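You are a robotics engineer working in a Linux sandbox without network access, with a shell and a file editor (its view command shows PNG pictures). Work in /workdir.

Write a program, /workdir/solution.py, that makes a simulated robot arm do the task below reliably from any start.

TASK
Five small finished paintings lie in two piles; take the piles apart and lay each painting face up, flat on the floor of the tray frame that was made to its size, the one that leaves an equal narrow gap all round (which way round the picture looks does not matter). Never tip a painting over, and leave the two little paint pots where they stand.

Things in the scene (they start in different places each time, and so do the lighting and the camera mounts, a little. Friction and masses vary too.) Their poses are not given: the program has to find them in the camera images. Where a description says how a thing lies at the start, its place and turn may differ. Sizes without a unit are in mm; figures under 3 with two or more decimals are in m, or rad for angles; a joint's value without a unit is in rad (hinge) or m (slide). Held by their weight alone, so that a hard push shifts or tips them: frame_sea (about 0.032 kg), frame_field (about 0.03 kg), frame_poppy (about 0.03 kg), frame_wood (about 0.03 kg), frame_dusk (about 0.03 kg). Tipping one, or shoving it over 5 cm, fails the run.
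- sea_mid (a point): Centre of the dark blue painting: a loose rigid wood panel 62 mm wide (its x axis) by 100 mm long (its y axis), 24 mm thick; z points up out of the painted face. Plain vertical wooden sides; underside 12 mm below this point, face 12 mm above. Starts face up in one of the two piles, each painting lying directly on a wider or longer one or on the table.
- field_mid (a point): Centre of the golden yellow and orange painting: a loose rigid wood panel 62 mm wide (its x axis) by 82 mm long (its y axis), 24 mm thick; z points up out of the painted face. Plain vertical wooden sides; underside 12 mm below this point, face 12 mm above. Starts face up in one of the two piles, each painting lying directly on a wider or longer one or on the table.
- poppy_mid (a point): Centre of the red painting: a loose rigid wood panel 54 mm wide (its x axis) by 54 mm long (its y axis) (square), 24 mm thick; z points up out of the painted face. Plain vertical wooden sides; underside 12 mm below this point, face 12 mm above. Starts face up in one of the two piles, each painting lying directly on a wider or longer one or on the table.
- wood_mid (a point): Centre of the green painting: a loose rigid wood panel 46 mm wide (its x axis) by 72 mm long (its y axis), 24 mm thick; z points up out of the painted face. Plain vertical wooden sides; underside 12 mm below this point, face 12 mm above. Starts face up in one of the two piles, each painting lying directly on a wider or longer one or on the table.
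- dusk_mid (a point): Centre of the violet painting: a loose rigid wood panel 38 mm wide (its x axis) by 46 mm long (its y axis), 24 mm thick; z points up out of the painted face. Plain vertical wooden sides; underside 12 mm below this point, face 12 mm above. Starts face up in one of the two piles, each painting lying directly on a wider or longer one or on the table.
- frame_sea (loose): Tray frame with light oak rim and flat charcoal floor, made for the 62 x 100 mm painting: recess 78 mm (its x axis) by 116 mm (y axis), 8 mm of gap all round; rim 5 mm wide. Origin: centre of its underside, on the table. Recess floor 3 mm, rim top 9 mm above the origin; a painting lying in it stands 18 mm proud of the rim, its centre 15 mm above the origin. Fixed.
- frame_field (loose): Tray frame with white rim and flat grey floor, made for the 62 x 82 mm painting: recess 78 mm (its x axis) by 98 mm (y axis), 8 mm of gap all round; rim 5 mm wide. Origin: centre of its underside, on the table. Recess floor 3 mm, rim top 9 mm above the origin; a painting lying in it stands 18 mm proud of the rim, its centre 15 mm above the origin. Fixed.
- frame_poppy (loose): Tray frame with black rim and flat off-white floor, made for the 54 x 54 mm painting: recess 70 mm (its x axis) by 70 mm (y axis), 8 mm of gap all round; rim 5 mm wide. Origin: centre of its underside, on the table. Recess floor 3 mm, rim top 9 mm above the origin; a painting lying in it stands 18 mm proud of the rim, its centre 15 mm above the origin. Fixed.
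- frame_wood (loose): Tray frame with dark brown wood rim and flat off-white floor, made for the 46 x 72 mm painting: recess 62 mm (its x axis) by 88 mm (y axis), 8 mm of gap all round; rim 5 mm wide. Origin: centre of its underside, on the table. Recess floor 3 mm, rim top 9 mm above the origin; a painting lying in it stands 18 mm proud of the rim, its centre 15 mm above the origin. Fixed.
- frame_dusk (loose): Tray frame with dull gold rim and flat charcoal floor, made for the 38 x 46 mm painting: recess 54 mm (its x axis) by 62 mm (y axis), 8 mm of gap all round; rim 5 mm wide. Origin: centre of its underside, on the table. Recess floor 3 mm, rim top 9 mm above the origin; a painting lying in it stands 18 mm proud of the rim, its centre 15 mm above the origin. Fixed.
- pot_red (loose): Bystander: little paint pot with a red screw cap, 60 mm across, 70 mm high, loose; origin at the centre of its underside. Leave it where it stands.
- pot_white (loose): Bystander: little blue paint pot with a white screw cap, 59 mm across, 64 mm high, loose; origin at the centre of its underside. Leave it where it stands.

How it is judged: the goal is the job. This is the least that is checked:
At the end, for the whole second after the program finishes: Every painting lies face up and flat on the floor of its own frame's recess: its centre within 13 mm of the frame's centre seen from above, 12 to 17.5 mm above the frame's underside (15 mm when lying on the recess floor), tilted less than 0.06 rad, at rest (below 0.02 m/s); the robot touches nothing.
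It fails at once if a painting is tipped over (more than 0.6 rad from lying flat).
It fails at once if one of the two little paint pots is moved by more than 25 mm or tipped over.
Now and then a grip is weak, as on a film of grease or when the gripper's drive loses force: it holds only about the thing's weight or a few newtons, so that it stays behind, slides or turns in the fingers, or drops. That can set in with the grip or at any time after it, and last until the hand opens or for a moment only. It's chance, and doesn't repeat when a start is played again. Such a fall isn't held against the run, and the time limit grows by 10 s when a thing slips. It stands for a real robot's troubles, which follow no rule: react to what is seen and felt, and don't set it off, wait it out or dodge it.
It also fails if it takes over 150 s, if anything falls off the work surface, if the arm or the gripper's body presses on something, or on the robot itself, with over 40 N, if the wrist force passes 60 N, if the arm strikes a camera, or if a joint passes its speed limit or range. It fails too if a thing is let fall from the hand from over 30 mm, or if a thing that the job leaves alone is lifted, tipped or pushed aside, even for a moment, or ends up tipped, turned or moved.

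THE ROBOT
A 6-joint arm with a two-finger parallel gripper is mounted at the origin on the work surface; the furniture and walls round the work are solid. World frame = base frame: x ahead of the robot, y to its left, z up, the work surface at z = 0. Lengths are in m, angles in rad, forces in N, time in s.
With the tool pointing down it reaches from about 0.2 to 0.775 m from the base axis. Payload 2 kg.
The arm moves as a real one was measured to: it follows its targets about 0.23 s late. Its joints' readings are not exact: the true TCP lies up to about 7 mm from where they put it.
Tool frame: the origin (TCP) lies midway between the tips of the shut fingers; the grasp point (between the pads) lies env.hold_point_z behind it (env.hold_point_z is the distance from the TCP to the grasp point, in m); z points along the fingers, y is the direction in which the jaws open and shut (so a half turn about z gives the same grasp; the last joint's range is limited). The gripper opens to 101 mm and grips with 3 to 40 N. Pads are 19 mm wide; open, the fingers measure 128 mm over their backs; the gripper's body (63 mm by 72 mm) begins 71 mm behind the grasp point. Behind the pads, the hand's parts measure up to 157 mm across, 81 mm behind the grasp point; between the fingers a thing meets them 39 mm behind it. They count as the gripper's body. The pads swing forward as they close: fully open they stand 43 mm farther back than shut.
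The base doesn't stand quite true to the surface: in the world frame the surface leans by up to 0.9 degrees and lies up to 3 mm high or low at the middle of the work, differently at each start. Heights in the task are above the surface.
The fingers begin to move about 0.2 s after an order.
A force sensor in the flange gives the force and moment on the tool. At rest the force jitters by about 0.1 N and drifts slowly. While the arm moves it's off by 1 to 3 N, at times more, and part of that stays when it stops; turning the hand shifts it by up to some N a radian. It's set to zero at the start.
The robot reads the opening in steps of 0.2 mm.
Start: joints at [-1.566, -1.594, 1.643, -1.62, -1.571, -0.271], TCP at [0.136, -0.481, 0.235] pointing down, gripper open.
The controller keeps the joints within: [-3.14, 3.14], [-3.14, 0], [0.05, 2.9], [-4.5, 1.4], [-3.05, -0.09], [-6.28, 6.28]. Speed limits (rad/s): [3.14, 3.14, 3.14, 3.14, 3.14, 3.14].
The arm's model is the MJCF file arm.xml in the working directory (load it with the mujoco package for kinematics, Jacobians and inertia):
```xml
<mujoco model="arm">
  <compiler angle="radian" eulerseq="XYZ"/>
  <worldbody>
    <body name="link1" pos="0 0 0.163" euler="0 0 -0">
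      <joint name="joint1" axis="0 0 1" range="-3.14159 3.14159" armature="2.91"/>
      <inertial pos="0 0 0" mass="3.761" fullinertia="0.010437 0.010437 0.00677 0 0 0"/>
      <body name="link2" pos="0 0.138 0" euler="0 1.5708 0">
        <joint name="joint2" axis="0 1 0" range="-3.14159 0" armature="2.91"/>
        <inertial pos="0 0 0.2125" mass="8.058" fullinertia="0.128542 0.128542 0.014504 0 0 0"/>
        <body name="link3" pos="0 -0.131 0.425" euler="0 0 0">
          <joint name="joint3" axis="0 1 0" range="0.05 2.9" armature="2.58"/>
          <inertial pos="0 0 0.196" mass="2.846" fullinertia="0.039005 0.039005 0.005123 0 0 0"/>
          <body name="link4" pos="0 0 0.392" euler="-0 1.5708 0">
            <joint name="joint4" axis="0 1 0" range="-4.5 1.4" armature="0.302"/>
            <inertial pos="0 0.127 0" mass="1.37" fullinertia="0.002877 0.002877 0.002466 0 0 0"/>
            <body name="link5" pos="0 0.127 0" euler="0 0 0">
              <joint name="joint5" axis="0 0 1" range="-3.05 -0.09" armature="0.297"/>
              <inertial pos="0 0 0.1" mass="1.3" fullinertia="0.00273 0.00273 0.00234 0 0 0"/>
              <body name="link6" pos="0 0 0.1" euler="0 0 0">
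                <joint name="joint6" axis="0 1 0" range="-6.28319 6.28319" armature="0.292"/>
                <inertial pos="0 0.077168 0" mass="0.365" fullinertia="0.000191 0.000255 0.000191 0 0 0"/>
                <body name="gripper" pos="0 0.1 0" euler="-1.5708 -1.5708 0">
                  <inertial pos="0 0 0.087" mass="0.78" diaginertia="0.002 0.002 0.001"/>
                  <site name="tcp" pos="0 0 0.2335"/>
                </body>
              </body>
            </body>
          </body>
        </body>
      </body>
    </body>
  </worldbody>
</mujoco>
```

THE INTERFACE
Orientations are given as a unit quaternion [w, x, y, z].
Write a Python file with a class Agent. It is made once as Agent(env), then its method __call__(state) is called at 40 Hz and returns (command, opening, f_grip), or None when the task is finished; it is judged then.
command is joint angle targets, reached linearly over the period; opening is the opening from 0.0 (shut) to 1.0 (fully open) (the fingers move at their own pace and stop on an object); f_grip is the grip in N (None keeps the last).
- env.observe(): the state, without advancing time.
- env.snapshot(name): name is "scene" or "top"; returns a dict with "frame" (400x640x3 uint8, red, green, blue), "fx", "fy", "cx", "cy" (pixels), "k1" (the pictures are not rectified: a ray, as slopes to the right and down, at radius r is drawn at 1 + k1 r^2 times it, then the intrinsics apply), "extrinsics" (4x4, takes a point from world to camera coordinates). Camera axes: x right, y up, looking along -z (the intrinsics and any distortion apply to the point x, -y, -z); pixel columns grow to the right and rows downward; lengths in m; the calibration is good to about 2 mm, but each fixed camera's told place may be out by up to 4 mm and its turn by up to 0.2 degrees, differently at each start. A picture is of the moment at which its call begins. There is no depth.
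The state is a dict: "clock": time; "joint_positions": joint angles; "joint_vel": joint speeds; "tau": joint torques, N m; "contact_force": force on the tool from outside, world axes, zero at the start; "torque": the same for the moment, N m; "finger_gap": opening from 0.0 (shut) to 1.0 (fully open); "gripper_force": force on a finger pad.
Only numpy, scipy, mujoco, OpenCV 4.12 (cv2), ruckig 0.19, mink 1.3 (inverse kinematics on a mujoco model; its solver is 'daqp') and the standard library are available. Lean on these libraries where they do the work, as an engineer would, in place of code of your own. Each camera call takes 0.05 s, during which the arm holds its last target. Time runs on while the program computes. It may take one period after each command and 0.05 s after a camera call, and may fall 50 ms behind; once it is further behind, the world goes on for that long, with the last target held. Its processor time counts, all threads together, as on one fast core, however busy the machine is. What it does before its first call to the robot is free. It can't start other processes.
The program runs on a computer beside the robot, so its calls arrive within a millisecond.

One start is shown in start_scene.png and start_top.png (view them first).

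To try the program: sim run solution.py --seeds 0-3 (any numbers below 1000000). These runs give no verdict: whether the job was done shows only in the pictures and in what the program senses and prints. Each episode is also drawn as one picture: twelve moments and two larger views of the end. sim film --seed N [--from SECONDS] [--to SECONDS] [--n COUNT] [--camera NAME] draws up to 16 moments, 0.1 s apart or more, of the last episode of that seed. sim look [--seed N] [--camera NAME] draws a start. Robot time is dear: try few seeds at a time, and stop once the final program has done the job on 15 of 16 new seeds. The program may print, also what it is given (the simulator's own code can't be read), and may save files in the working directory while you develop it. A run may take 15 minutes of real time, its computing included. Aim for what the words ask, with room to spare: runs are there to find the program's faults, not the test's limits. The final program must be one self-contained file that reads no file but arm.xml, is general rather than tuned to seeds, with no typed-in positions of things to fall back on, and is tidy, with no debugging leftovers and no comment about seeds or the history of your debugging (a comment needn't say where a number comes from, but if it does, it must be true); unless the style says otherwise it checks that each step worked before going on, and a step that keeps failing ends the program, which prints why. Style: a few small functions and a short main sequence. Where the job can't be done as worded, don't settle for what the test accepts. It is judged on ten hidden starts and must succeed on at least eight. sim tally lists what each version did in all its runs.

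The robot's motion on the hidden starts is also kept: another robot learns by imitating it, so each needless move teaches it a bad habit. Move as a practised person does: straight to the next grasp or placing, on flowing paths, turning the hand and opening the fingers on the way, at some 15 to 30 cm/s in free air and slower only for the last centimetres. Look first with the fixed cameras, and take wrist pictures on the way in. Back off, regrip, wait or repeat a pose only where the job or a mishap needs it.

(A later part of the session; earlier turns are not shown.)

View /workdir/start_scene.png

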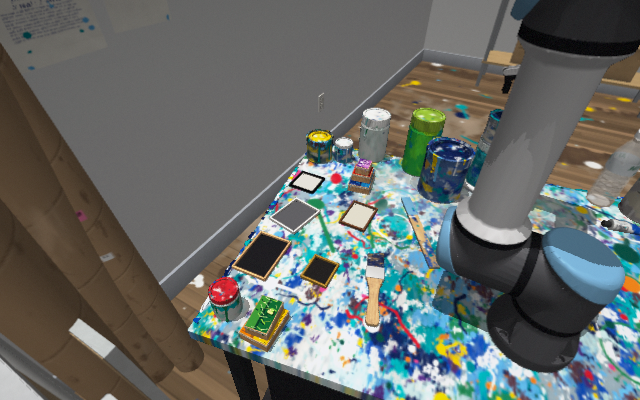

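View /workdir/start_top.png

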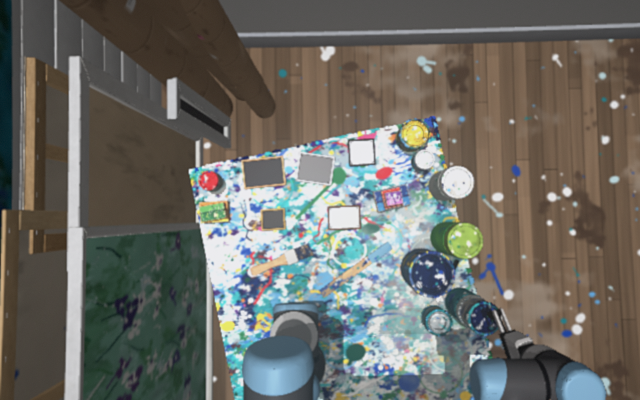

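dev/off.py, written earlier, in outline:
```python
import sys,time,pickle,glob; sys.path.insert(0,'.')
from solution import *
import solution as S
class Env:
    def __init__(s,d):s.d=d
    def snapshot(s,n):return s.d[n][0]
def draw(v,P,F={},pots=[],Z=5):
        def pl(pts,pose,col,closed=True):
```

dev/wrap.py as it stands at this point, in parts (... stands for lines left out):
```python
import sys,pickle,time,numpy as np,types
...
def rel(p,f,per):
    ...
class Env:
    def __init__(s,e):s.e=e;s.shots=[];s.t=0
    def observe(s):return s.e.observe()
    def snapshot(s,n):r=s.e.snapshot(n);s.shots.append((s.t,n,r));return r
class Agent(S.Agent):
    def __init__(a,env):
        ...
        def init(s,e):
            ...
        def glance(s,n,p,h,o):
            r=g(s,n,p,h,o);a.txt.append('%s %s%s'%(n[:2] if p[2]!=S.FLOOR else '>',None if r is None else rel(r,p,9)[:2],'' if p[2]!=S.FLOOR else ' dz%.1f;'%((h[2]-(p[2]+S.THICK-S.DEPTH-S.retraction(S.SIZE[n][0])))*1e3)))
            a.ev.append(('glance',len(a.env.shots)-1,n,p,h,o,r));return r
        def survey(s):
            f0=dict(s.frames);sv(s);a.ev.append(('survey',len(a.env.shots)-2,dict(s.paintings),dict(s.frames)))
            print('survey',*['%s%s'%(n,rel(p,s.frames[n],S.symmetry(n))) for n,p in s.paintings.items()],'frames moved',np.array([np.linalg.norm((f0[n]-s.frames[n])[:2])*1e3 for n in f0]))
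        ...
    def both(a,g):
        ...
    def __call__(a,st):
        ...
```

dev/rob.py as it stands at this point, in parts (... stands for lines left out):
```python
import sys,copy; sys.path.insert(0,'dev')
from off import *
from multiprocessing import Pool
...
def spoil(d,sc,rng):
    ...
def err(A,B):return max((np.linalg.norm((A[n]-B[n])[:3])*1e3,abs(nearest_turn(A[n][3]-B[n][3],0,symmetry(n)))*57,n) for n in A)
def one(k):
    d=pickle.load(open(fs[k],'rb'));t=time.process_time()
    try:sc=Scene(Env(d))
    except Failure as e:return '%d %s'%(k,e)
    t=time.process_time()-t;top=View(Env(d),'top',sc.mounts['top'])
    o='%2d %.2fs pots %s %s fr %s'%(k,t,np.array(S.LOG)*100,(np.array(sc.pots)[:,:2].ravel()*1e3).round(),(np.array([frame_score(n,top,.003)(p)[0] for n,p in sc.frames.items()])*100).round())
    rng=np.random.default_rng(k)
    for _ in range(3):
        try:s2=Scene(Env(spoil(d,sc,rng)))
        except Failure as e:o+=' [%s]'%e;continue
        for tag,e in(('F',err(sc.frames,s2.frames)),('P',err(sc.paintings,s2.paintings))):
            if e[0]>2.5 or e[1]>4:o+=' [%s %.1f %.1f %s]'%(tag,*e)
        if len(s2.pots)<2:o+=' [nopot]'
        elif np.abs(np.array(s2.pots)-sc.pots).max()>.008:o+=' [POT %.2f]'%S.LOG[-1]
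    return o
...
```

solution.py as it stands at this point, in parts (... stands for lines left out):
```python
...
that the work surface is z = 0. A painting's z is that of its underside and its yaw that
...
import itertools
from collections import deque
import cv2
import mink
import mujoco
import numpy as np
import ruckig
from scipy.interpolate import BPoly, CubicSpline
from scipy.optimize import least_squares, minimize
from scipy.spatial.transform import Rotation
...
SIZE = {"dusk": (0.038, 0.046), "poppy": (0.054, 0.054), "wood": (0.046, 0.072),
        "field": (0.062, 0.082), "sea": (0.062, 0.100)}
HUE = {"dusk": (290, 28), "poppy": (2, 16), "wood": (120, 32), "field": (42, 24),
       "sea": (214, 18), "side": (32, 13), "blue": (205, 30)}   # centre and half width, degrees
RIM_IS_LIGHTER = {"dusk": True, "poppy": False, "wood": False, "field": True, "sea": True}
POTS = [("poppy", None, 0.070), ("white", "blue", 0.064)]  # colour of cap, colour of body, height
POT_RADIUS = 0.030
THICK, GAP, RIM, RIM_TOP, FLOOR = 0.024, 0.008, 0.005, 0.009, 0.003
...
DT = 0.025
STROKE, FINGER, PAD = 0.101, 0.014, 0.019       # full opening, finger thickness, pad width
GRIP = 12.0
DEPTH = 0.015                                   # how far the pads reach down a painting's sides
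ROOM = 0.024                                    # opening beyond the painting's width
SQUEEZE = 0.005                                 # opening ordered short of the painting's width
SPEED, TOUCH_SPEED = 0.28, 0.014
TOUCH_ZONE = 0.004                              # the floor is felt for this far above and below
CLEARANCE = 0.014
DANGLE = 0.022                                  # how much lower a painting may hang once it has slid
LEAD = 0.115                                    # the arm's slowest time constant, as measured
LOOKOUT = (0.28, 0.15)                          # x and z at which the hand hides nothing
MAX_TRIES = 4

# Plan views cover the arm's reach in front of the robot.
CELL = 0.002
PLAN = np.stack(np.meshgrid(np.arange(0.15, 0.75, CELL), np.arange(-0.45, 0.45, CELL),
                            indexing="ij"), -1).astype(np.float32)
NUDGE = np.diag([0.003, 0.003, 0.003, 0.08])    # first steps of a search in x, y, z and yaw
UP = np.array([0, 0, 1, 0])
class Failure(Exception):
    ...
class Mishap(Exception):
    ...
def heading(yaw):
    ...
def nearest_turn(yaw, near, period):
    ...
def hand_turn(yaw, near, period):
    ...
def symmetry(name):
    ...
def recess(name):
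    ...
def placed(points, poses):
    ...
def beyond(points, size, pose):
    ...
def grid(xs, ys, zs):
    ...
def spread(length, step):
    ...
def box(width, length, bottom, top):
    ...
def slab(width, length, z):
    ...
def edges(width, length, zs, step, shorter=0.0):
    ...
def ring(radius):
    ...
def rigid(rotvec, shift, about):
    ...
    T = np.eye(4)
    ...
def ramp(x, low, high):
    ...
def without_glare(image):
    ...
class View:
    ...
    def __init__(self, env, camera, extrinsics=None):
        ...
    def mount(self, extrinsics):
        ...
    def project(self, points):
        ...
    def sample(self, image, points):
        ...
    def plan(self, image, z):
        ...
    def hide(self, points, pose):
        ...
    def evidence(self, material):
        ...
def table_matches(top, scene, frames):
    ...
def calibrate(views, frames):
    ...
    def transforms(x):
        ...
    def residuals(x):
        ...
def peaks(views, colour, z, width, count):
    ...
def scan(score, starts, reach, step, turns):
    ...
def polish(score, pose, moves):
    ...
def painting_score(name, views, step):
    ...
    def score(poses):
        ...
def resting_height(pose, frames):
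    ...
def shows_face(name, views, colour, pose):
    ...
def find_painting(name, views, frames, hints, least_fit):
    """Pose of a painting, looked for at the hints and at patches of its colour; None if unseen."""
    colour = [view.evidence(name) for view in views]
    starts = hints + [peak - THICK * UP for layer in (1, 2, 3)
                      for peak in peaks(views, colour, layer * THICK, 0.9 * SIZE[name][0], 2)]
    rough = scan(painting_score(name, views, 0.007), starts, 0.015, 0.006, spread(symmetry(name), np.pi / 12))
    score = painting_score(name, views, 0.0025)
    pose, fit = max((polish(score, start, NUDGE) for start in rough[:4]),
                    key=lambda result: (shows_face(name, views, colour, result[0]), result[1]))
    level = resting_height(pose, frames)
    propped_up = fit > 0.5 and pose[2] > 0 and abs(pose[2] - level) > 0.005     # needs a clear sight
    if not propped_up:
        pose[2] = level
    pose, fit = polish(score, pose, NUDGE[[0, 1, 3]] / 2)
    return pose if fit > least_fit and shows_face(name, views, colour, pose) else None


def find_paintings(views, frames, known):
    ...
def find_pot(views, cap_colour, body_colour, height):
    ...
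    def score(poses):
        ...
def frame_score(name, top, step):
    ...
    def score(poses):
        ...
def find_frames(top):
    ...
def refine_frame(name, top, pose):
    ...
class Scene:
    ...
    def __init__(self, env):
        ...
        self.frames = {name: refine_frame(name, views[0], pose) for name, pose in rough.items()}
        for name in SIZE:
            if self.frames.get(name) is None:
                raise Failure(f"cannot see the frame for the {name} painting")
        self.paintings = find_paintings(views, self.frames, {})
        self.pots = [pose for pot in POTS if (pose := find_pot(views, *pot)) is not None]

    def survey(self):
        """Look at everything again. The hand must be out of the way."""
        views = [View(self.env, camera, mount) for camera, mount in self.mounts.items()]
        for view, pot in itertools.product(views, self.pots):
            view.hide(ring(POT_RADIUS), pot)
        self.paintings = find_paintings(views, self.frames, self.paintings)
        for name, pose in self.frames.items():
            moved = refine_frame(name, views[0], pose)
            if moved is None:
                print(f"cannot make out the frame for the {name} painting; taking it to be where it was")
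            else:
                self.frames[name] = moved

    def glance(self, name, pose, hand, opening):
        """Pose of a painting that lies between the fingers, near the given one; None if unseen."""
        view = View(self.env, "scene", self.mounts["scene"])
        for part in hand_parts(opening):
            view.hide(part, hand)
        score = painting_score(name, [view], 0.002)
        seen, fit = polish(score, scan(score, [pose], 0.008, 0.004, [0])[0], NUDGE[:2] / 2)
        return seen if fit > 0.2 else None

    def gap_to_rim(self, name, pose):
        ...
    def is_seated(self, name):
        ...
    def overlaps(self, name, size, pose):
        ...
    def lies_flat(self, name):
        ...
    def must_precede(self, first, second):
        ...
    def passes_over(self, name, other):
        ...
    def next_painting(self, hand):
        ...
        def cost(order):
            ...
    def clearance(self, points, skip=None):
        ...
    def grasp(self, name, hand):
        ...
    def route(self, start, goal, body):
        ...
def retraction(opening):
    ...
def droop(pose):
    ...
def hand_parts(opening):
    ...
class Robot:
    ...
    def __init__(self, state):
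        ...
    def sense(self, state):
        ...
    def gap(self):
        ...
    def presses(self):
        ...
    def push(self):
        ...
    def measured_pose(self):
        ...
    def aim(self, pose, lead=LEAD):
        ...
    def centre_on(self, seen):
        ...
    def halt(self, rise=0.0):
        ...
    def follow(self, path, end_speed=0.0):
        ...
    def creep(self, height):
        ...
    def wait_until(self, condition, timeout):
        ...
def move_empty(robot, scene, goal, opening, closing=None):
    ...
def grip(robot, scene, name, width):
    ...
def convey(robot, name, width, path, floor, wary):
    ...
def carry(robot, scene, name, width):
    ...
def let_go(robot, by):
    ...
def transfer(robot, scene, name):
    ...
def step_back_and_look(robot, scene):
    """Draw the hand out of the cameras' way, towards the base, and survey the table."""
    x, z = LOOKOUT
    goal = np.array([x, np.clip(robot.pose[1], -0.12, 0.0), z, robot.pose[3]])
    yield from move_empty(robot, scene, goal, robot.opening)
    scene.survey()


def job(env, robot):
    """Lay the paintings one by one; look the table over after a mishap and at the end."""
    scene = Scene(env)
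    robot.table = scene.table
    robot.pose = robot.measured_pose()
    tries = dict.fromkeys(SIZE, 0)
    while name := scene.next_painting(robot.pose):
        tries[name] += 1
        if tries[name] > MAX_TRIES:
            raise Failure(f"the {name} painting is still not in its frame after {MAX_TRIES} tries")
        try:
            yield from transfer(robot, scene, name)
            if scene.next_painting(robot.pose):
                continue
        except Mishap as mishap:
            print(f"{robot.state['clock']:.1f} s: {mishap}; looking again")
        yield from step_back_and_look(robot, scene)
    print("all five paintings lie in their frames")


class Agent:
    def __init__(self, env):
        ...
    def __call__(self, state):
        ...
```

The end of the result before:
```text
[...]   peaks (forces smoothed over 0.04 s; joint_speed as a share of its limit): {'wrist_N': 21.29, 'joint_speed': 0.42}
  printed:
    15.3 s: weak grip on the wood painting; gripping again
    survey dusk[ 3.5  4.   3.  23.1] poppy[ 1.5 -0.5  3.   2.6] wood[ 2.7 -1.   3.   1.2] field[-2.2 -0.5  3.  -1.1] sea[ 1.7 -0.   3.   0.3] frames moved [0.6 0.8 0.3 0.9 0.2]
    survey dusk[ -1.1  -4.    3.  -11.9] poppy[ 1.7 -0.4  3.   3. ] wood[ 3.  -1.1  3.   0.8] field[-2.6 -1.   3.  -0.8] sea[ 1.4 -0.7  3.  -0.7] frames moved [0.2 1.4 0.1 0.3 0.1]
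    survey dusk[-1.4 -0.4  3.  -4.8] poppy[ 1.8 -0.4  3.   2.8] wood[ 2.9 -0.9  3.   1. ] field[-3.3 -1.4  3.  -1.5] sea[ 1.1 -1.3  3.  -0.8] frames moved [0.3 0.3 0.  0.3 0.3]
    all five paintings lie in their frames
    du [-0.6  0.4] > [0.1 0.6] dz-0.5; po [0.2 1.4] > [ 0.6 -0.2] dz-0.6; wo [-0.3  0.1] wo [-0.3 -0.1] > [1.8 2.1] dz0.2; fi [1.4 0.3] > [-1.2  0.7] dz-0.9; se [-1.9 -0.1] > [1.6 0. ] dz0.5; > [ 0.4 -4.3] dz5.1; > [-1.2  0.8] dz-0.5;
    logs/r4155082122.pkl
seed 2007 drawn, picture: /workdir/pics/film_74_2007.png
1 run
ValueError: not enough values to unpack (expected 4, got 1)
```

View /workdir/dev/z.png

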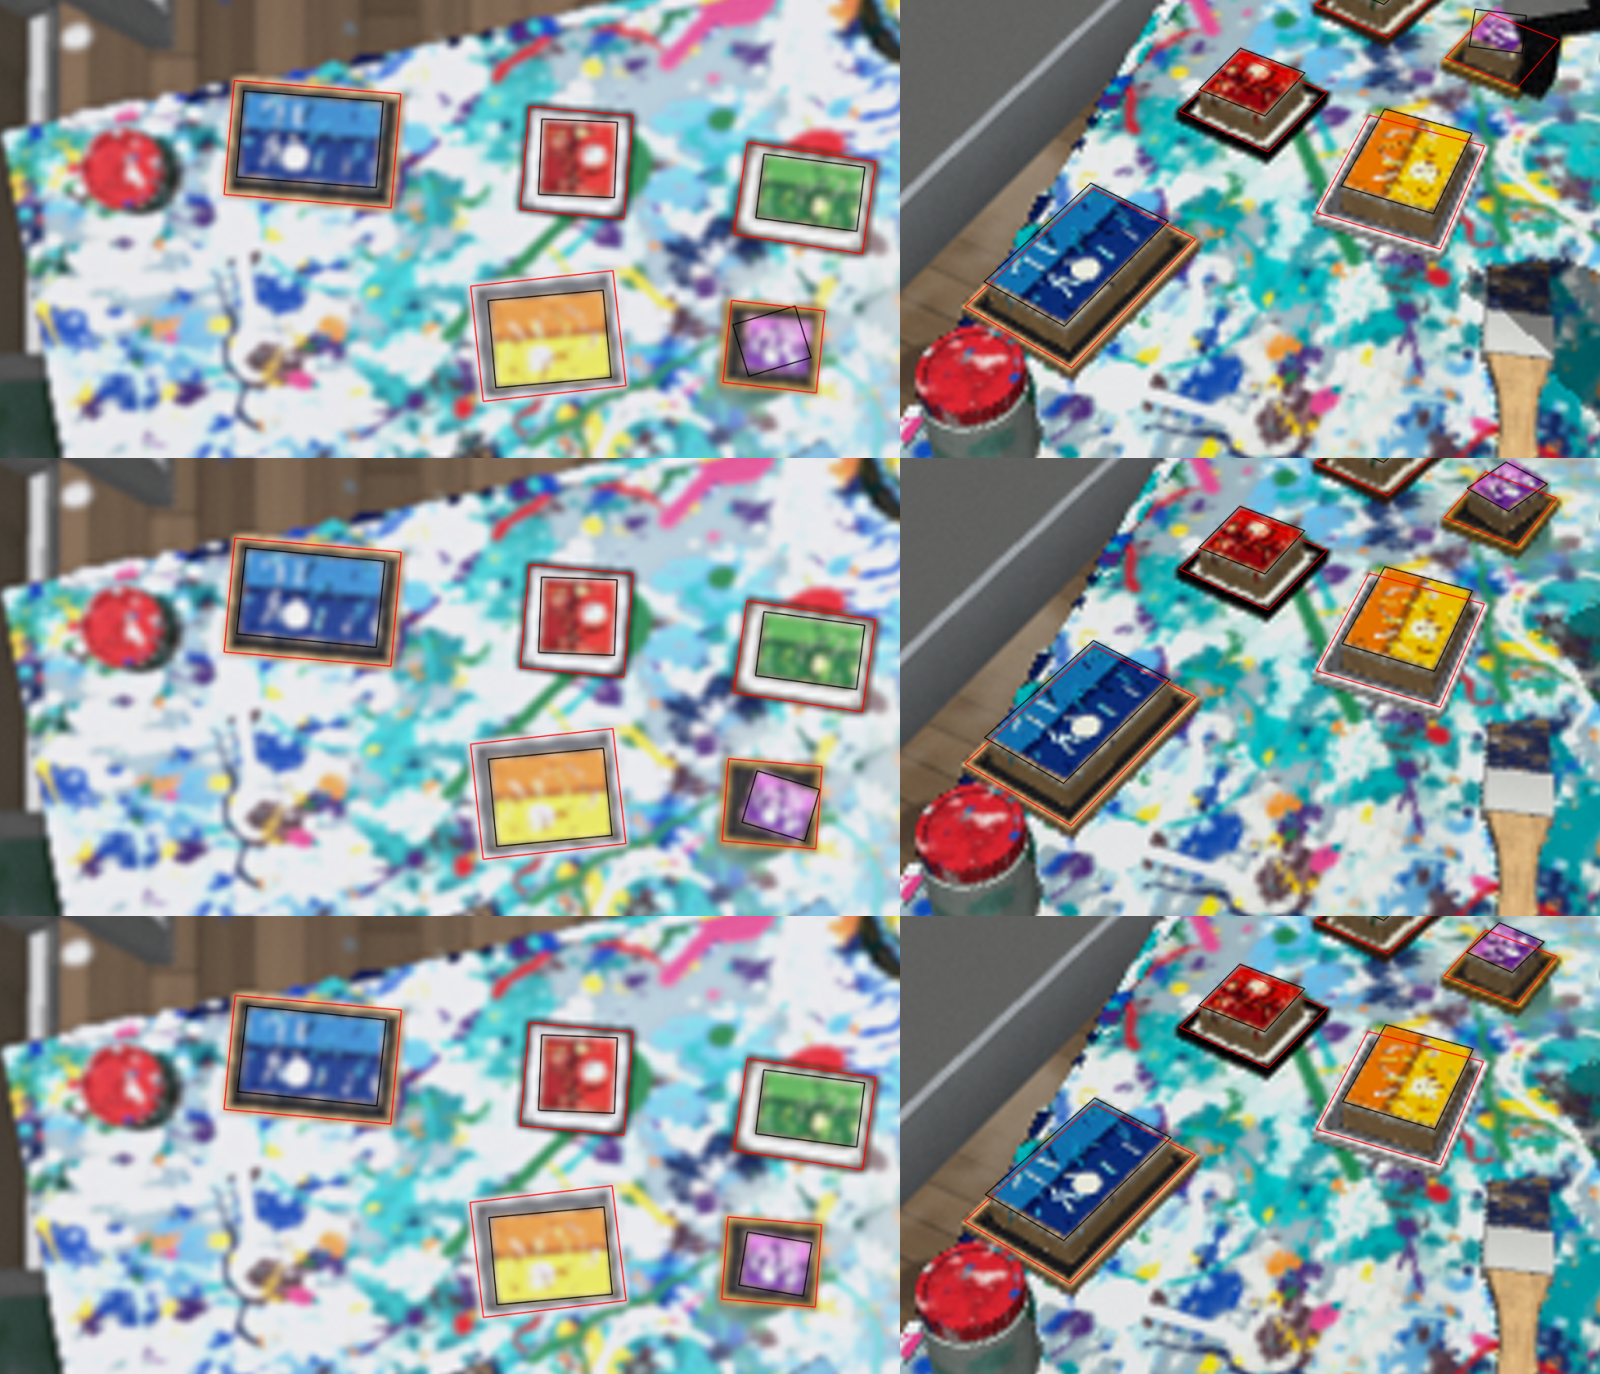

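```bash
cd /workdir; python - <<'E'
s=open('solution.py').read()
def R(a,b):
    global s
    assert s.count(a)==1,a
    s=s.replace(a,b)
R("LOOKOUT = (0.28, 0.15)                          # x and z at which the hand hides nothing","LOOKOUT = (0.27, -0.1, 0.18)                    # where the hand is out of both cameras' way")
R('''    x, z = LOOKOUT
    goal = np.array([x, np.clip(robot.pose[1], -0.12, 0.0), z, robot.pose[3]])
    yield from move_empty(robot, scene, goal, robot.opening)
    scene.survey()
''','''    yield from move_empty(robot, scene, np.array([*LOOKOUT, robot.pose[3]]), robot.opening)
    scene.survey(robot.measured_pose(), robot.gap())
''')
R('''    def survey(self):
        """Look at everything again. The hand must be out of the way."""
        views = [View(self.env, camera, mount) for camera, mount in self.mounts.items()]
''','''    def view_past_hand(self, camera, hand, opening):
        view = View(self.env, camera, self.mounts[camera])
        for part in hand_parts(opening):
            view.hide(part, hand)
        return view

    def survey(self, hand, opening):
        """Look at everything again. The arm must be out of the way."""
        views = [self.view_past_hand(camera, hand, opening) for camera in self.mounts]
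''')
R('''        view = View(self.env, "scene", self.mounts["scene"])
        for part in hand_parts(opening):
            view.hide(part, hand)
        score = painting_score(name, [view], 0.002)
''','''        score = painting_score(name, [self.view_past_hand("scene", hand, opening)], 0.002)
''')
R('''        try:
            yield from transfer''','''        if tries[name] > 1:
            print(f"{robot.state['clock']:.1f} s: the {name} painting is not in its frame; trying again")
        try:
            yield from transfer''')
open('solution.py','w').write(s)
s=open('dev/wrap.py').read()
s=s.replace("def survey(s):","def survey(s,*x):").replace("sv(s);","sv(s,*x);")
open('dev/wrap.py','w').write(s)
open('dev/drop.py','w').write(s.replace("DROPS=0","DROPS=2"))
open('dev/short.py','w').write(s.replace("r=a.robot\n        if DROPS","r=a.robot\n        if st['clock']>5.2:print('min pad force after grip %.1f'%min(l[0]['gripper_force'] for l in a.log[-30:]));return None\n        if DROPS"))
E
python - <<'E'
import sys; sys.path.insert(0,'dev')
from off import *
class E1:
    def __init__(s,x):s.x=x;s.i=0
    def snapshot(s,n):s.i+=1;return s.x[s.i-1][2]
log,ev,shots=pickle.load(open(glob.glob('logs/r*.pkl')[0],'rb'));sc=Scene(E1(shots));e=[e for e in ev if e[0]=='survey'][0]
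l=min(log,key=lambda l:abs(l[0]['clock']-shots[e[1]][0]));sc.env=E1(shots[e[1]:]);sc.survey(l[2],l[0]['finger_gap']*.101)
print([round(sc.gap_to_rim(n,p)*1e3,1) for n,p in sc.paintings.items()])
E
for k in 2000 2003 2009 2011; do sim run dev/short.py --seeds $k | grep -E "seed.*ran|grip"; done
```

```text
[np.float64(-2.9), np.float64(5.3), np.float64(4.6), np.float64(5.1), np.float64(6.0)]
seed 2000: ran (6.52 s, 1.17 s of it while the program computed)
    min pad force after grip 17.1
seed 2003: ran (6.51 s, 1.41 s of it while the program computed)
    min pad force after grip 12.3
seed 2009: ran (6.51 s, 1.36 s of it while the program computed)
    4.7 s: weak grip on the poppy painting; gripping again
    min pad force after grip 0.0
seed 2011: ran (6.52 s, 1.39 s of it while the program computed)
    min pad force after grip 11.9
```

```bash
cd /workdir; python - <<'E'
import sys; sys.path.insert(0,'dev')
from off import *
class E1:
    def __init__(s,x):s.x=x;s.i=0
    def snapshot(s,n):s.i+=1;return s.x[s.i-1][2]
log,ev,shots=pickle.load(open(glob.glob('logs/r*.pkl')[0],'rb'));sc=Scene(E1(shots));e=[e for e in ev if e[0]=='survey'][0]
l=min(log,key=lambda l:abs(l[0]['clock']-shots[e[1]][0]));sc.env=E1(shots[e[1]:]);sc.survey(l[2],l[0]['finger_gap']*.101)
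sc.env=E1(shots[e[1]:]);vs=[sc.view_past_hand(c,l[2],l[0]['finger_gap']*.101) for c in sc.mounts];r=[]
f=painting_score('dusk',vs,.0025);print(sc.paintings['dusk']*1e3,f(sc.paintings['dusk'])*100,polish(f,sc.frames['dusk']+.003*UP,NUDGE)[0]*1e3,polish(f,sc.frames['dusk']+.003*UP,NUDGE)[1])
for v in vs:
    u,w=[int(a[0]*5) for a in v.project(sc.frames['dusk'][None,:3])];h=150
    ev_=cv2.resize(np.uint8(np.dstack([v.evidence('dusk'),v.evidence('side'),-v.clear])*127+127),None,fx=5,fy=5,interpolation=0)
    r+=[im[w-h:w+h,u-h:u+h] for im in(draw(v,sc.paintings),ev_)]
cv2.imwrite('dev/z.png',np.hstack(r)[...,::-1])
E
sed -i "s/if st\['clock'\]>5.2:print(.*);return None/if st['clock']>5.2:print([round(float(l[0]['gripper_force']),1) for l in a.log[-45:]]);return None/" dev/short.py; sim run dev/short.py --seeds 2009 | grep -v drawn
```

View /workdir/dev/z.png

```text
[ 419.7 -227.5    3.   282.7] [56.3] [ 418.2 -231.5   -0.   -10.3] 0.5844687974486544
seed 2009: ran (6.52 s, 1.37 s of it while the program computed)
  peaks (forces smoothed over 0.04 s; joint_speed as a share of its limit): {'wrist_N': 4.62, 'joint_speed': 0.25}
  printed:
    [10.2, 11.7, 11.7, 11.8, 12.0, 12.4, 12.5, 12.5, 12.5, 12.5, 12.5, 12.5, 12.5, 12.5, 12.5, 12.5, 12.5, 12.5, 12.5, 12.5, 12.5, 12.5, 12.5, 12.5, 12.5, 12.5, 12.5, 12.5, 12.5, 12.5, 12.5, 12.5, 12.5, 12.5, 12.5, 12.5, 12.5, 12.5, 12.5, 12.5, 12.5, 12.5, 12.5, 12.5, 12.5]
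1 run
```

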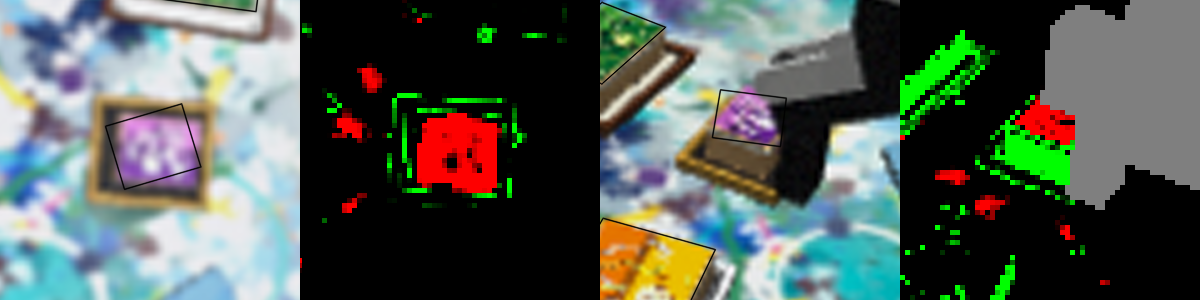

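```bash
cd /workdir; sed -i 's/for start in rough\[:4\]),/for start in rough[:4] + hints),/' solution.py; export OMP_NUM_THREADS=1 OPENBLAS_NUM_THREADS=1; sed -i 's/np.array(S.LOG)\*100/""/;s/%S.LOG\[-1\]/%0/' dev/rob.py; python dev/rob.py | awk '/cannot|\[F|\[P|nopot/' | cut -c1-8,60-;  sim run solution.py --seeds 3000-3003 | grep -v -e drawn -e printed
```

```text
22 1.32s. 48.] [POT 0.00]
27 1.41s. 20.] [F 304.4 5.9 field]
30 1.51s. 43.] [P 2.9 0.2 field] [P 2.9 0.0 field]
seed 3000: ran (27.07 s, 2.25 s of it while the program computed)
  peaks (forces smoothed over 0.04 s; joint_speed as a share of its limit): {'wrist_N': 23.23, 'joint_speed': 0.39}
    all five paintings lie in their frames
seed 3001: ran (29.89 s, 2.29 s of it while the program computed)
  peaks (forces smoothed over 0.04 s; joint_speed as a share of its limit): {'wrist_N': 23.77, 'joint_speed': 0.45}
    23.1 s: the field painting slides in the fingers; going on with care
    all five paintings lie in their frames
seed 3002: ran (28.44 s, 2.19 s of it while the program computed)
  peaks (forces smoothed over 0.04 s; joint_speed as a share of its limit): {'wrist_N': 19.34, 'joint_speed': 0.61}
    all five paintings lie in their frames
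seed 3003: ran (29.12 s, 2.23 s of it while the program computed)
  peaks (forces smoothed over 0.04 s; joint_speed as a share of its limit): {'wrist_N': 21.65, 'joint_speed': 0.29}
    all five paintings lie in their frames
4 run
```

```bash
cd /workdir; for r in 3004-3009 3010-3015; do sim run solution.py --seeds $r | grep -v -e drawn -e printed: | sed 's/peaks.*limit)://'; done; python - <<'E'
import cv2,glob,numpy as np
t=[]
for k in range(3000,3016):
    im=cv2.imread(sorted(glob.glob(f'pics/film_*_{k}.png'))[-1]);c=cv2.resize(im[800:1000,140:490],None,fx=1.4,fy=1.4,interpolation=cv2.INTER_CUBIC)
    cv2.putText(c,str(k),(5,20),0,.7,(0,255,255),2);t.append(c)
cv2.imwrite('dev/z.png',np.vstack([np.hstack(t[i:i+4]) for i in range(0,16,4)]))
E
sim tally solution.py; grep -n -i -E "LOG|seed|debug" solution.py; wc -l solution.py
```

View /workdir/dev/z.png

```text
seed 3004: ran (27.07 s, 2.09 s of it while the program computed)
   {'wrist_N': 19.63, 'joint_speed': 0.27}
    all five paintings lie in their frames
seed 3005: ran (26.81 s, 1.81 s of it while the program computed)
   {'wrist_N': 19.01, 'joint_speed': 0.29}
    all five paintings lie in their frames
seed 3006: ran (31.04 s, 1.87 s of it while the program computed)
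   {'wrist_N': 21.62, 'joint_speed': 0.28}
    4.6 s: weak grip on the dusk painting; gripping again
    all five paintings lie in their frames
seed 3007: ran (26.65 s, 2.12 s of it while the program computed)
   {'wrist_N': 22.99, 'joint_speed': 0.33}
    11.9 s: weak grip on the sea painting; gripping again
    all five paintings lie in their frames
seed 3008: ran (29.53 s, 2.06 s of it while the program computed)
   {'wrist_N': 23.97, 'joint_speed': 0.33}
    all five paintings lie in their frames
seed 3009: ran (27.72 s, 2.05 s of it while the program computed)
   {'wrist_N': 20.99, 'joint_speed': 0.29}
    all five paintings lie in their frames
6 run
seed 3010: stopped at 23.57 s: the arm or the gripper's body pressed on something with over 40 N (gripper body on jar_pale_c0) (23.57 s, 1.44 s of it while the program computed)
   {'wrist_N': 43.32, 'joint_speed': 0.54}
seed 3011: ran (29.86 s, 1.86 s of it while the program computed)
   {'wrist_N': 20.66, 'joint_speed': 0.39}
    9.5 s: the dusk painting slides in the fingers; going on with care
    all five paintings lie in their frames
seed 3012: ran (33.23 s, 2.46 s of it while the program computed)
   {'wrist_N': 24.69, 'joint_speed': 0.31}
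    17.6 s: the sea painting slides in the fingers; going on with care
    17.9 s: the sea painting slipped from the fingers; looking again
    19.7 s: the sea painting is not in its frame; trying again
    all five paintings lie in their frames
seed 3013: ran (27.71 s, 2.01 s of it while the program computed)
   {'wrist_N': 22.09, 'joint_speed': 0.32}
    all five paintings lie in their frames
seed 3014: ran (26.33 s, 2.03 s of it while the program computed)
   {'wrist_N': 22.25, 'joint_speed': 0.31}
    all five paintings lie in their frames
seed 3015: ran (28.01 s, 1.91 s of it while the program computed)
   {'wrist_N': 21.1, 'joint_speed': 0.57}
    all five paintings lie in their frames
6 run
versions 1-1: 2 runs
version 2, dev/cap.py: 10 runs, on seeds 2-11; peak wrist force 0 N, highest fall 0 mm, largest shift of a thing to be left alone 0 mm
version 3, dev/probe.py: 1 runs, on seeds 0; peak wrist force 41 N, highest fall 0 mm, largest shift of a thing to be left alone 0 mm
version 4, dev/wrap.py: 6 runs, on seeds 0-5; peak wrist force 26 N, highest fall 0 mm, largest shift of a thing to be left alone 0 mm
version 5, dev/drop.py: 2 runs, on seeds 6-7; peak wrist force 3 N, highest fall 16 mm, largest shift of a thing to be left alone 0 mm
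version 6, dev/drop.py: 4 runs, on seeds 6-9; peak wrist force 50 N, highest fall 55 mm, largest shift of a thing to be left alone 0 mm
version 7, dev/drop.py: 4 runs, on seeds 8-11; peak wrist force 27 N, highest fall 48 mm, largest shift of a thing to be left alone 0 mm
version 8, dev/cap.py: 24 runs, on seeds 100-123; peak wrist force 0 N, highest fall 0 mm, largest shift of a thing to be left alone 0 mm
version 9, dev/wrap.py: 5 runs, on seeds 109-111,119,2007; peak wrist force 25 N, highest fall 0 mm, largest shift of a thing to be left alone 0 mm
version 10, solution.py: 16 runs, on seeds 2000-2015; peak wrist force 24 N, highest fall 0 mm, largest shift of a thing to be left alone 0 mm
version 11, dev/short.py: 4 runs, on seeds 2000,2003,2009,2011; peak wrist force 5 N, highest fall 0 mm, largest shift of a thing to be left alone 0 mm
version 12, dev/short.py: 1 runs, on seeds 2009; peak wrist force 5 N, highest fall 0 mm, largest shift of a thing to be left alone 0 mm
version 13, solution.py as it stands: 16 runs, on seeds 3000-3015; peak wrist force 43 N, highest fall 0 mm, largest shift of a thing to be left alone 0 mm
380:    light = np.log(top.image[..., 0] + top.image[..., 1] + 40) * (1 if RIM_IS_LIGHTER[name] else -1)
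398:    busy = cv2.morphologyEx(plan, cv2.MORPH_GRADIENT, square).max(2)
805 solution.py
```

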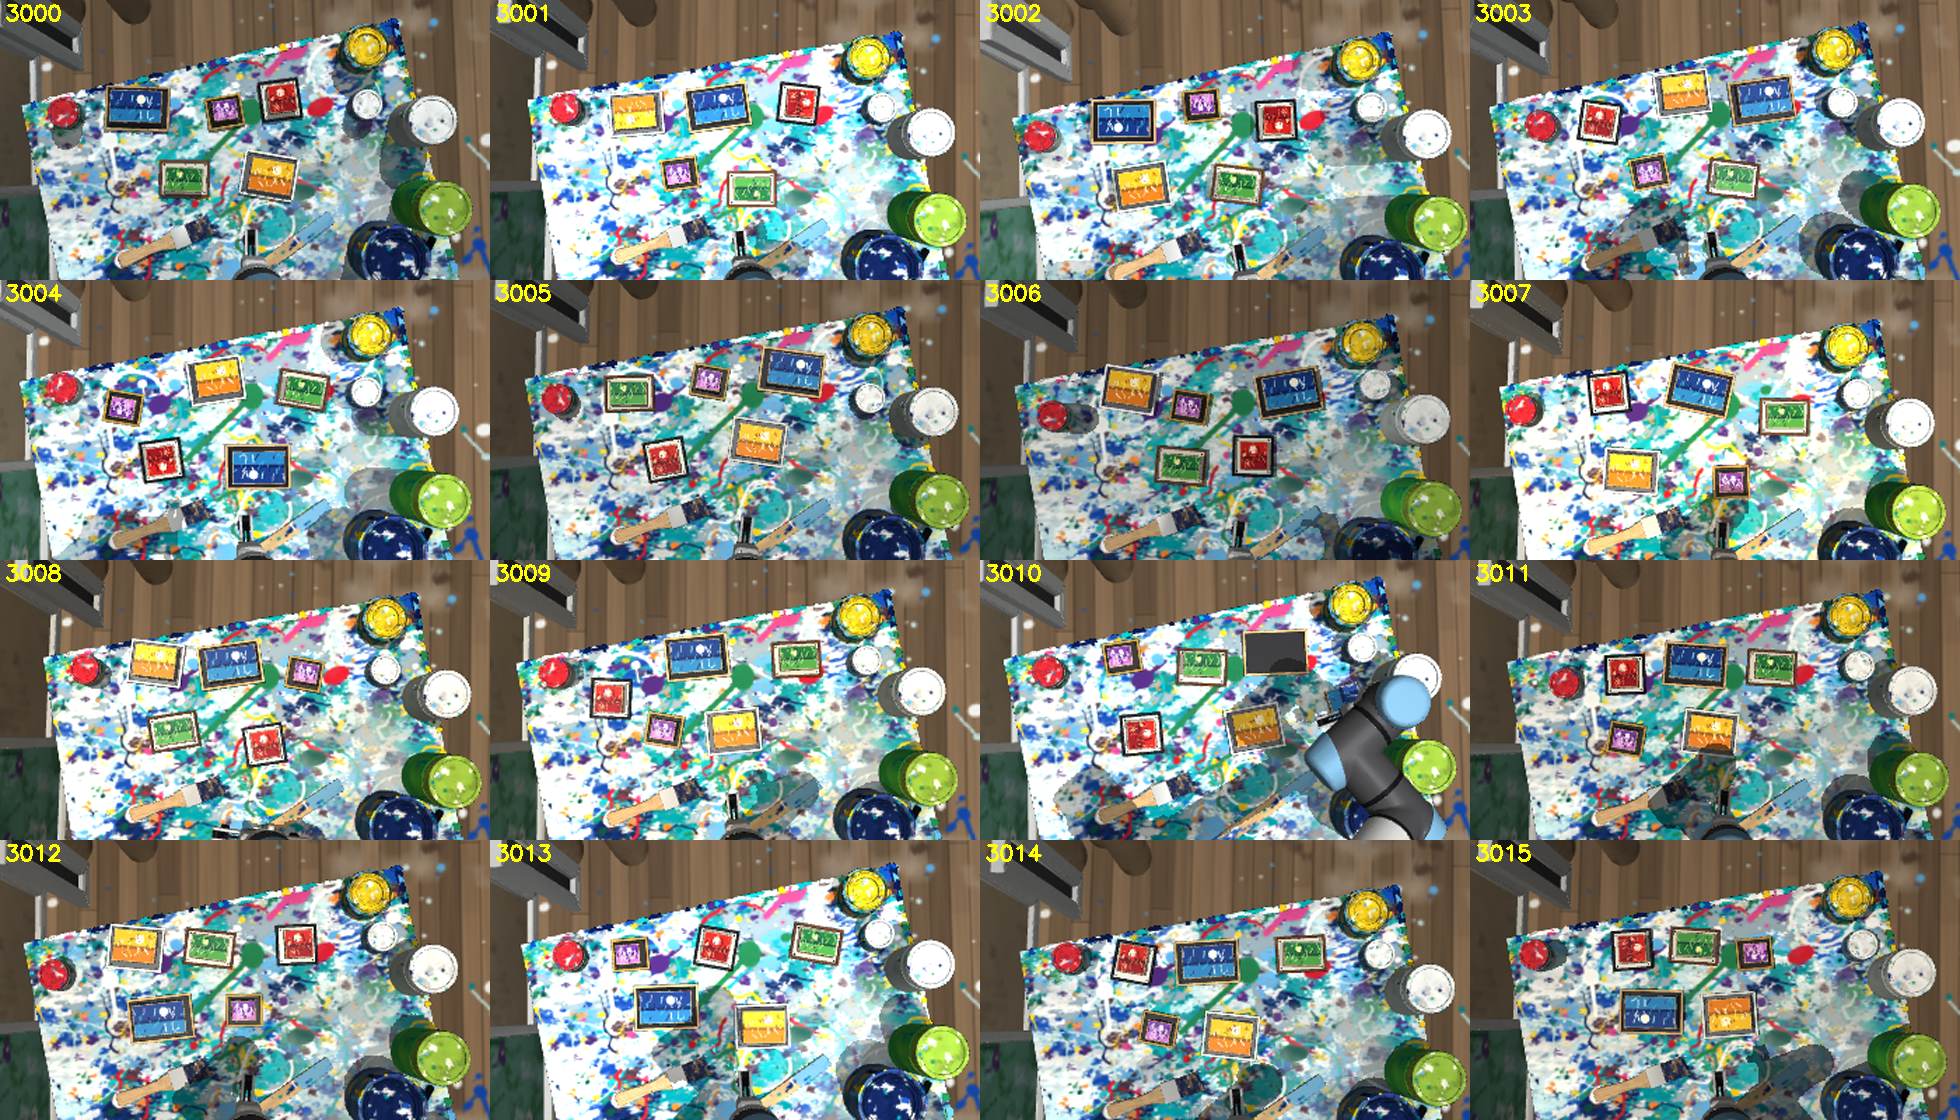

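```bash
cd /workdir; sim film --seed 3010 --from 22.4 --to 23.6 --n 4 --camera top; sim look --seed 3010 --camera top; python - <<'E'
import cv2,glob,os,numpy as np
a=cv2.imread(sorted(glob.glob('pics/film_*_3010.png'))[-1])[675:];l=cv2.imread(max(glob.glob('pics/look_*'),key=os.path.getmtime))
cv2.imwrite('dev/z.png',np.hstack([cv2.resize(l[100:300,320:520],(525,525),interpolation=cv2.INTER_CUBIC),a[:525]]))
E
```

View /workdir/dev/z.png

```text
picture: /workdir/pics/part_1_3010.png
picture: /workdir/pics/look_22.png
Traceback (most recent call last):
  File "<stdin>", line 3, in <module>
ValueError: all the input array dimensions except for the concatenation axis must match exactly, but along dimension 0, the array at index 0 has size 525 and the array at index 1 has size 450
```

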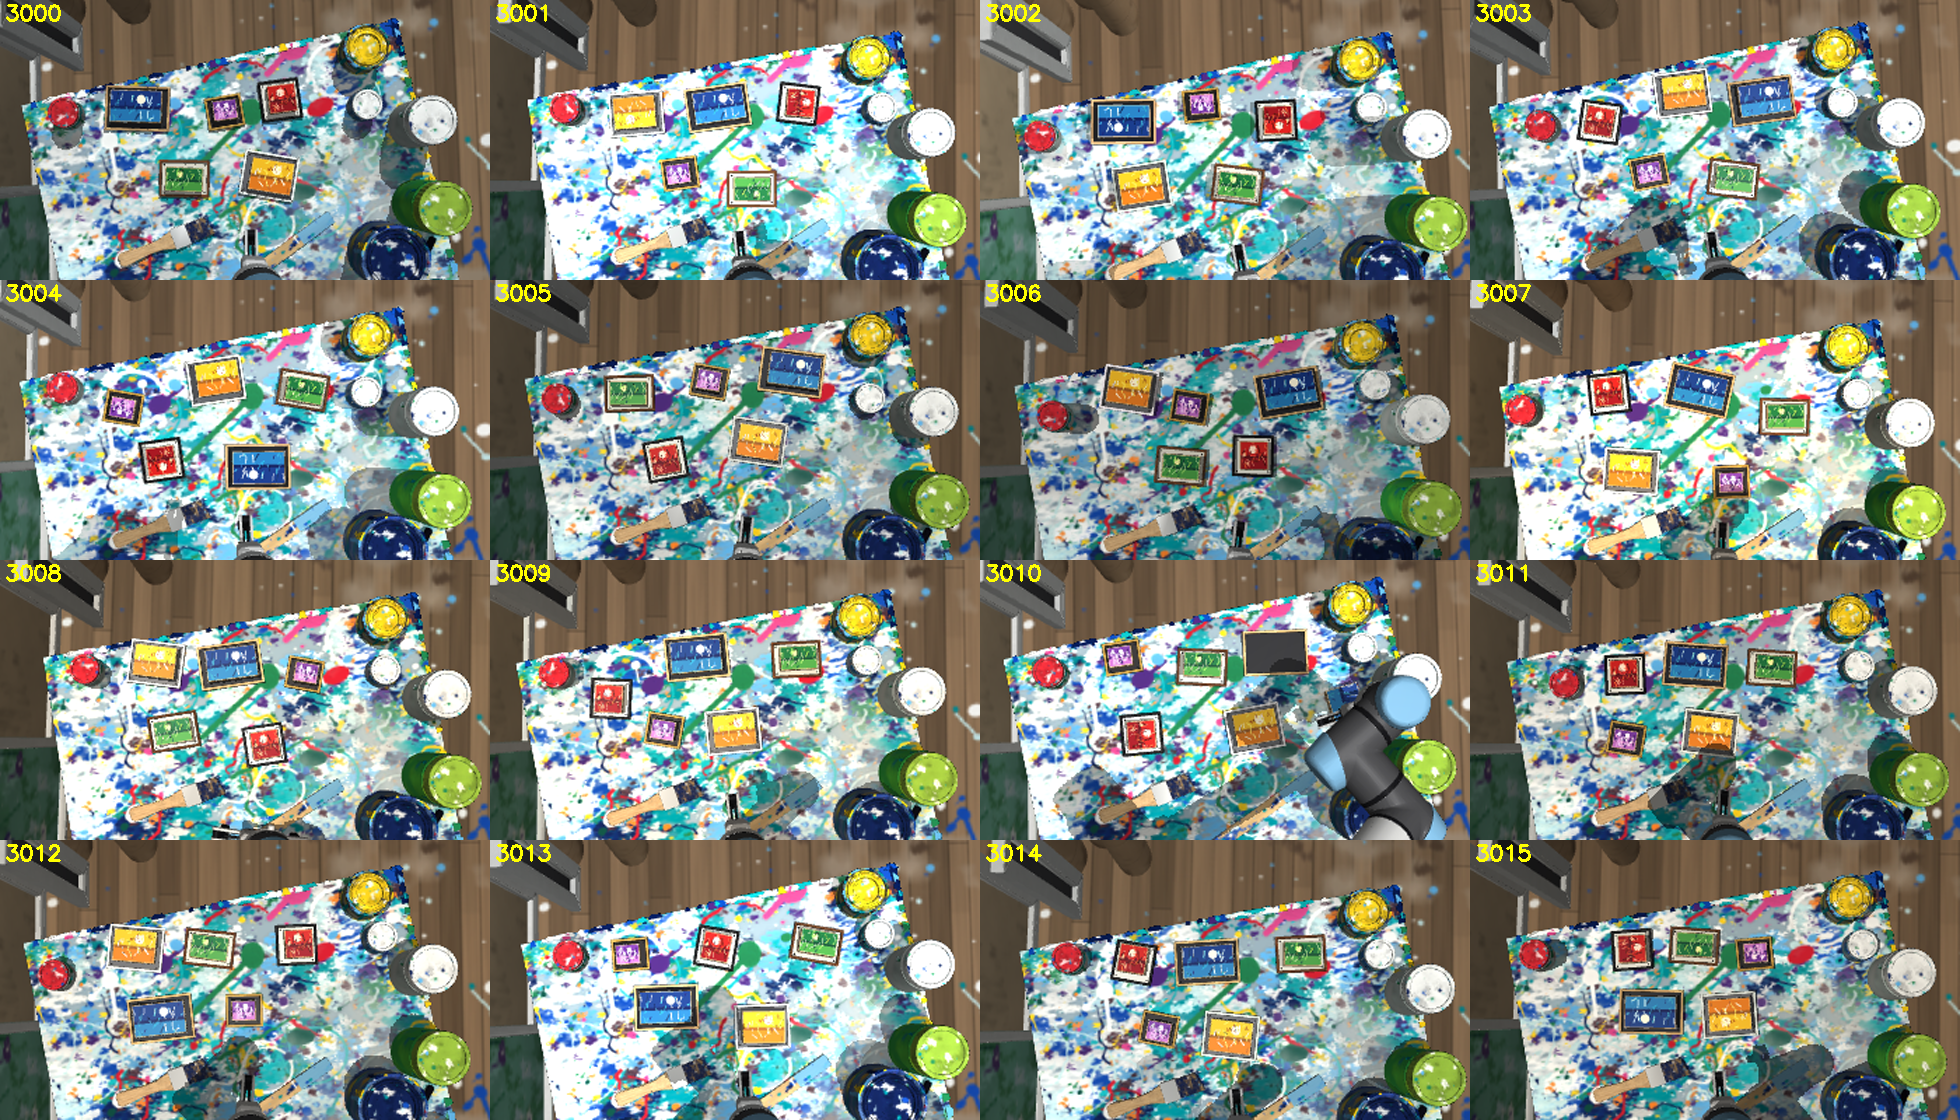

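View /workdir/pics/look_22.png

```bash
cd /workdir; python -c "
import cv2,glob
a=cv2.imread(sorted(glob.glob('pics/film_*_3010.png'))[-1])[675:];cv2.imwrite('dev/z.png',cv2.resize(a,None,fx=1.5,fy=1.5,interpolation=2))"
```

View /workdir/dev/z.png

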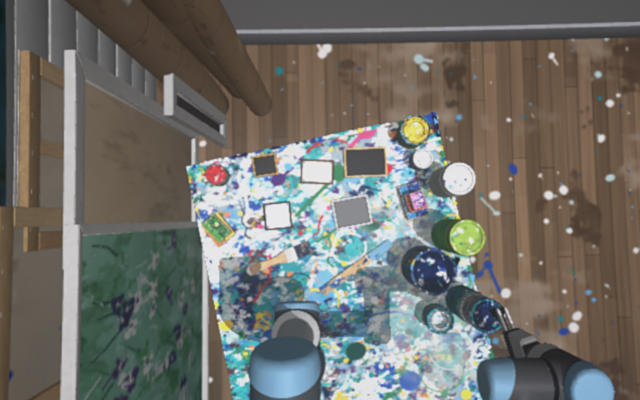

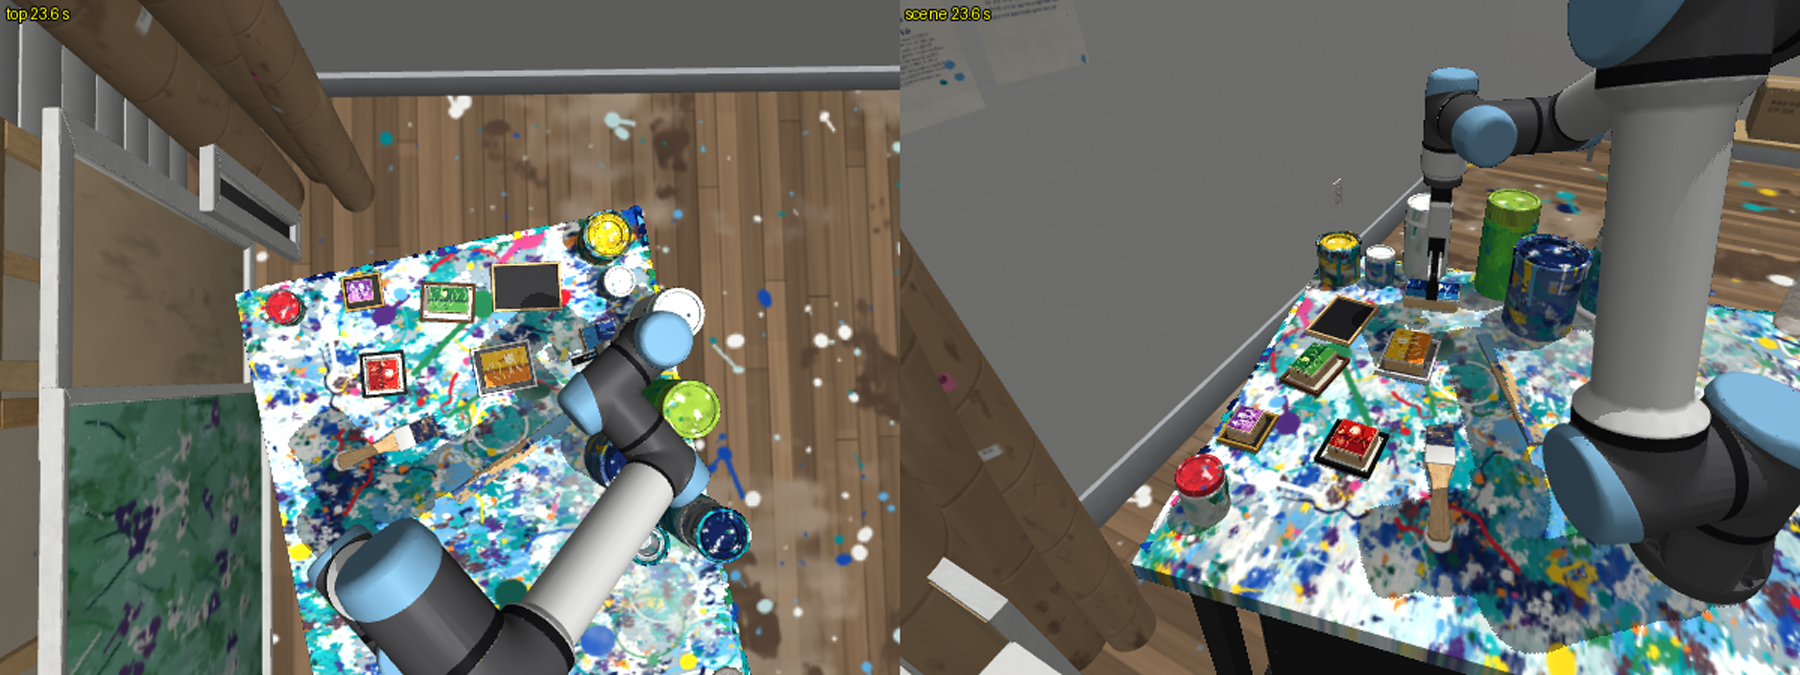

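```bash
cd /workdir; p=$(sim film --seed 3010 --from 22.4 --to 23.55 --n 8 | cut -d' ' -f2); cp $p dev/z.png; rm -rf __pycache__; python -m py_compile solution.py && rm -rf __pycache__
```

View /workdir/dev/z.png

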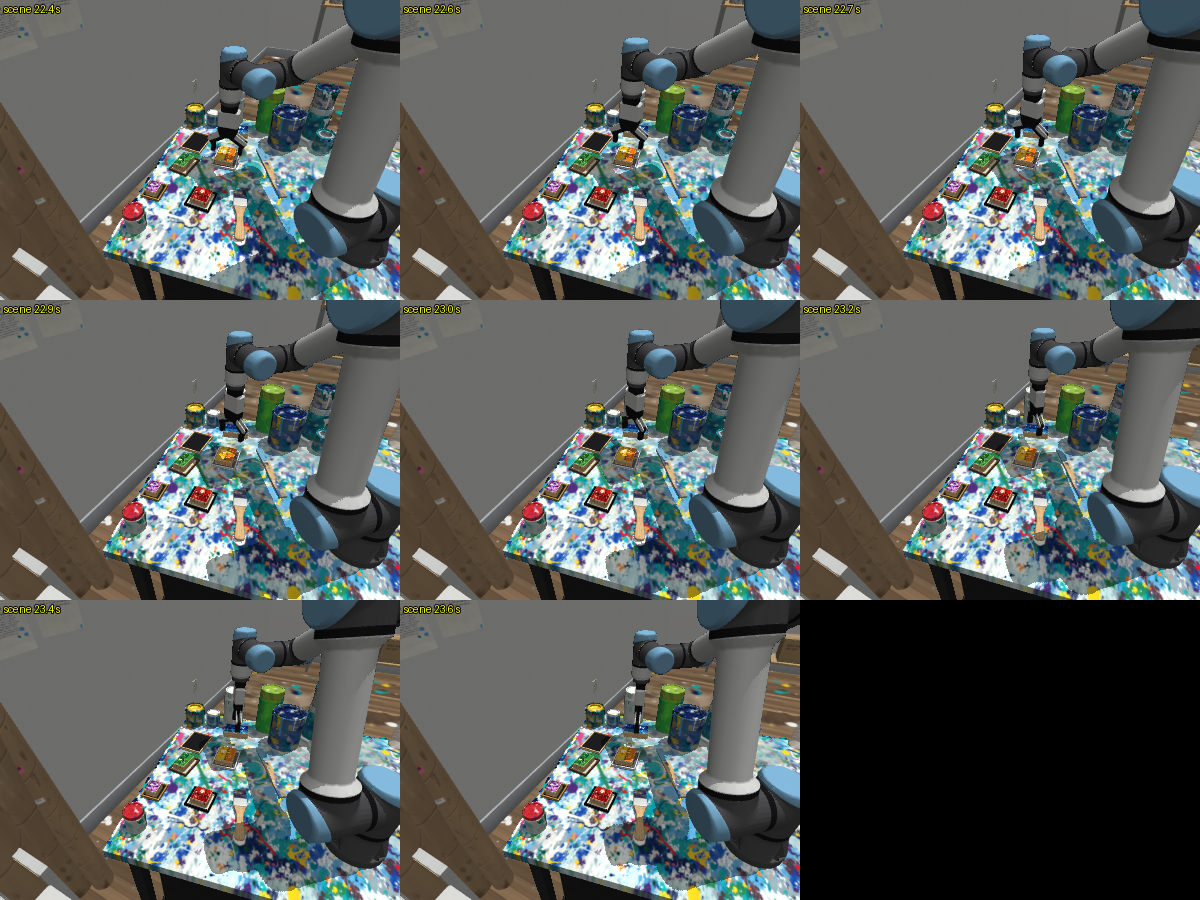

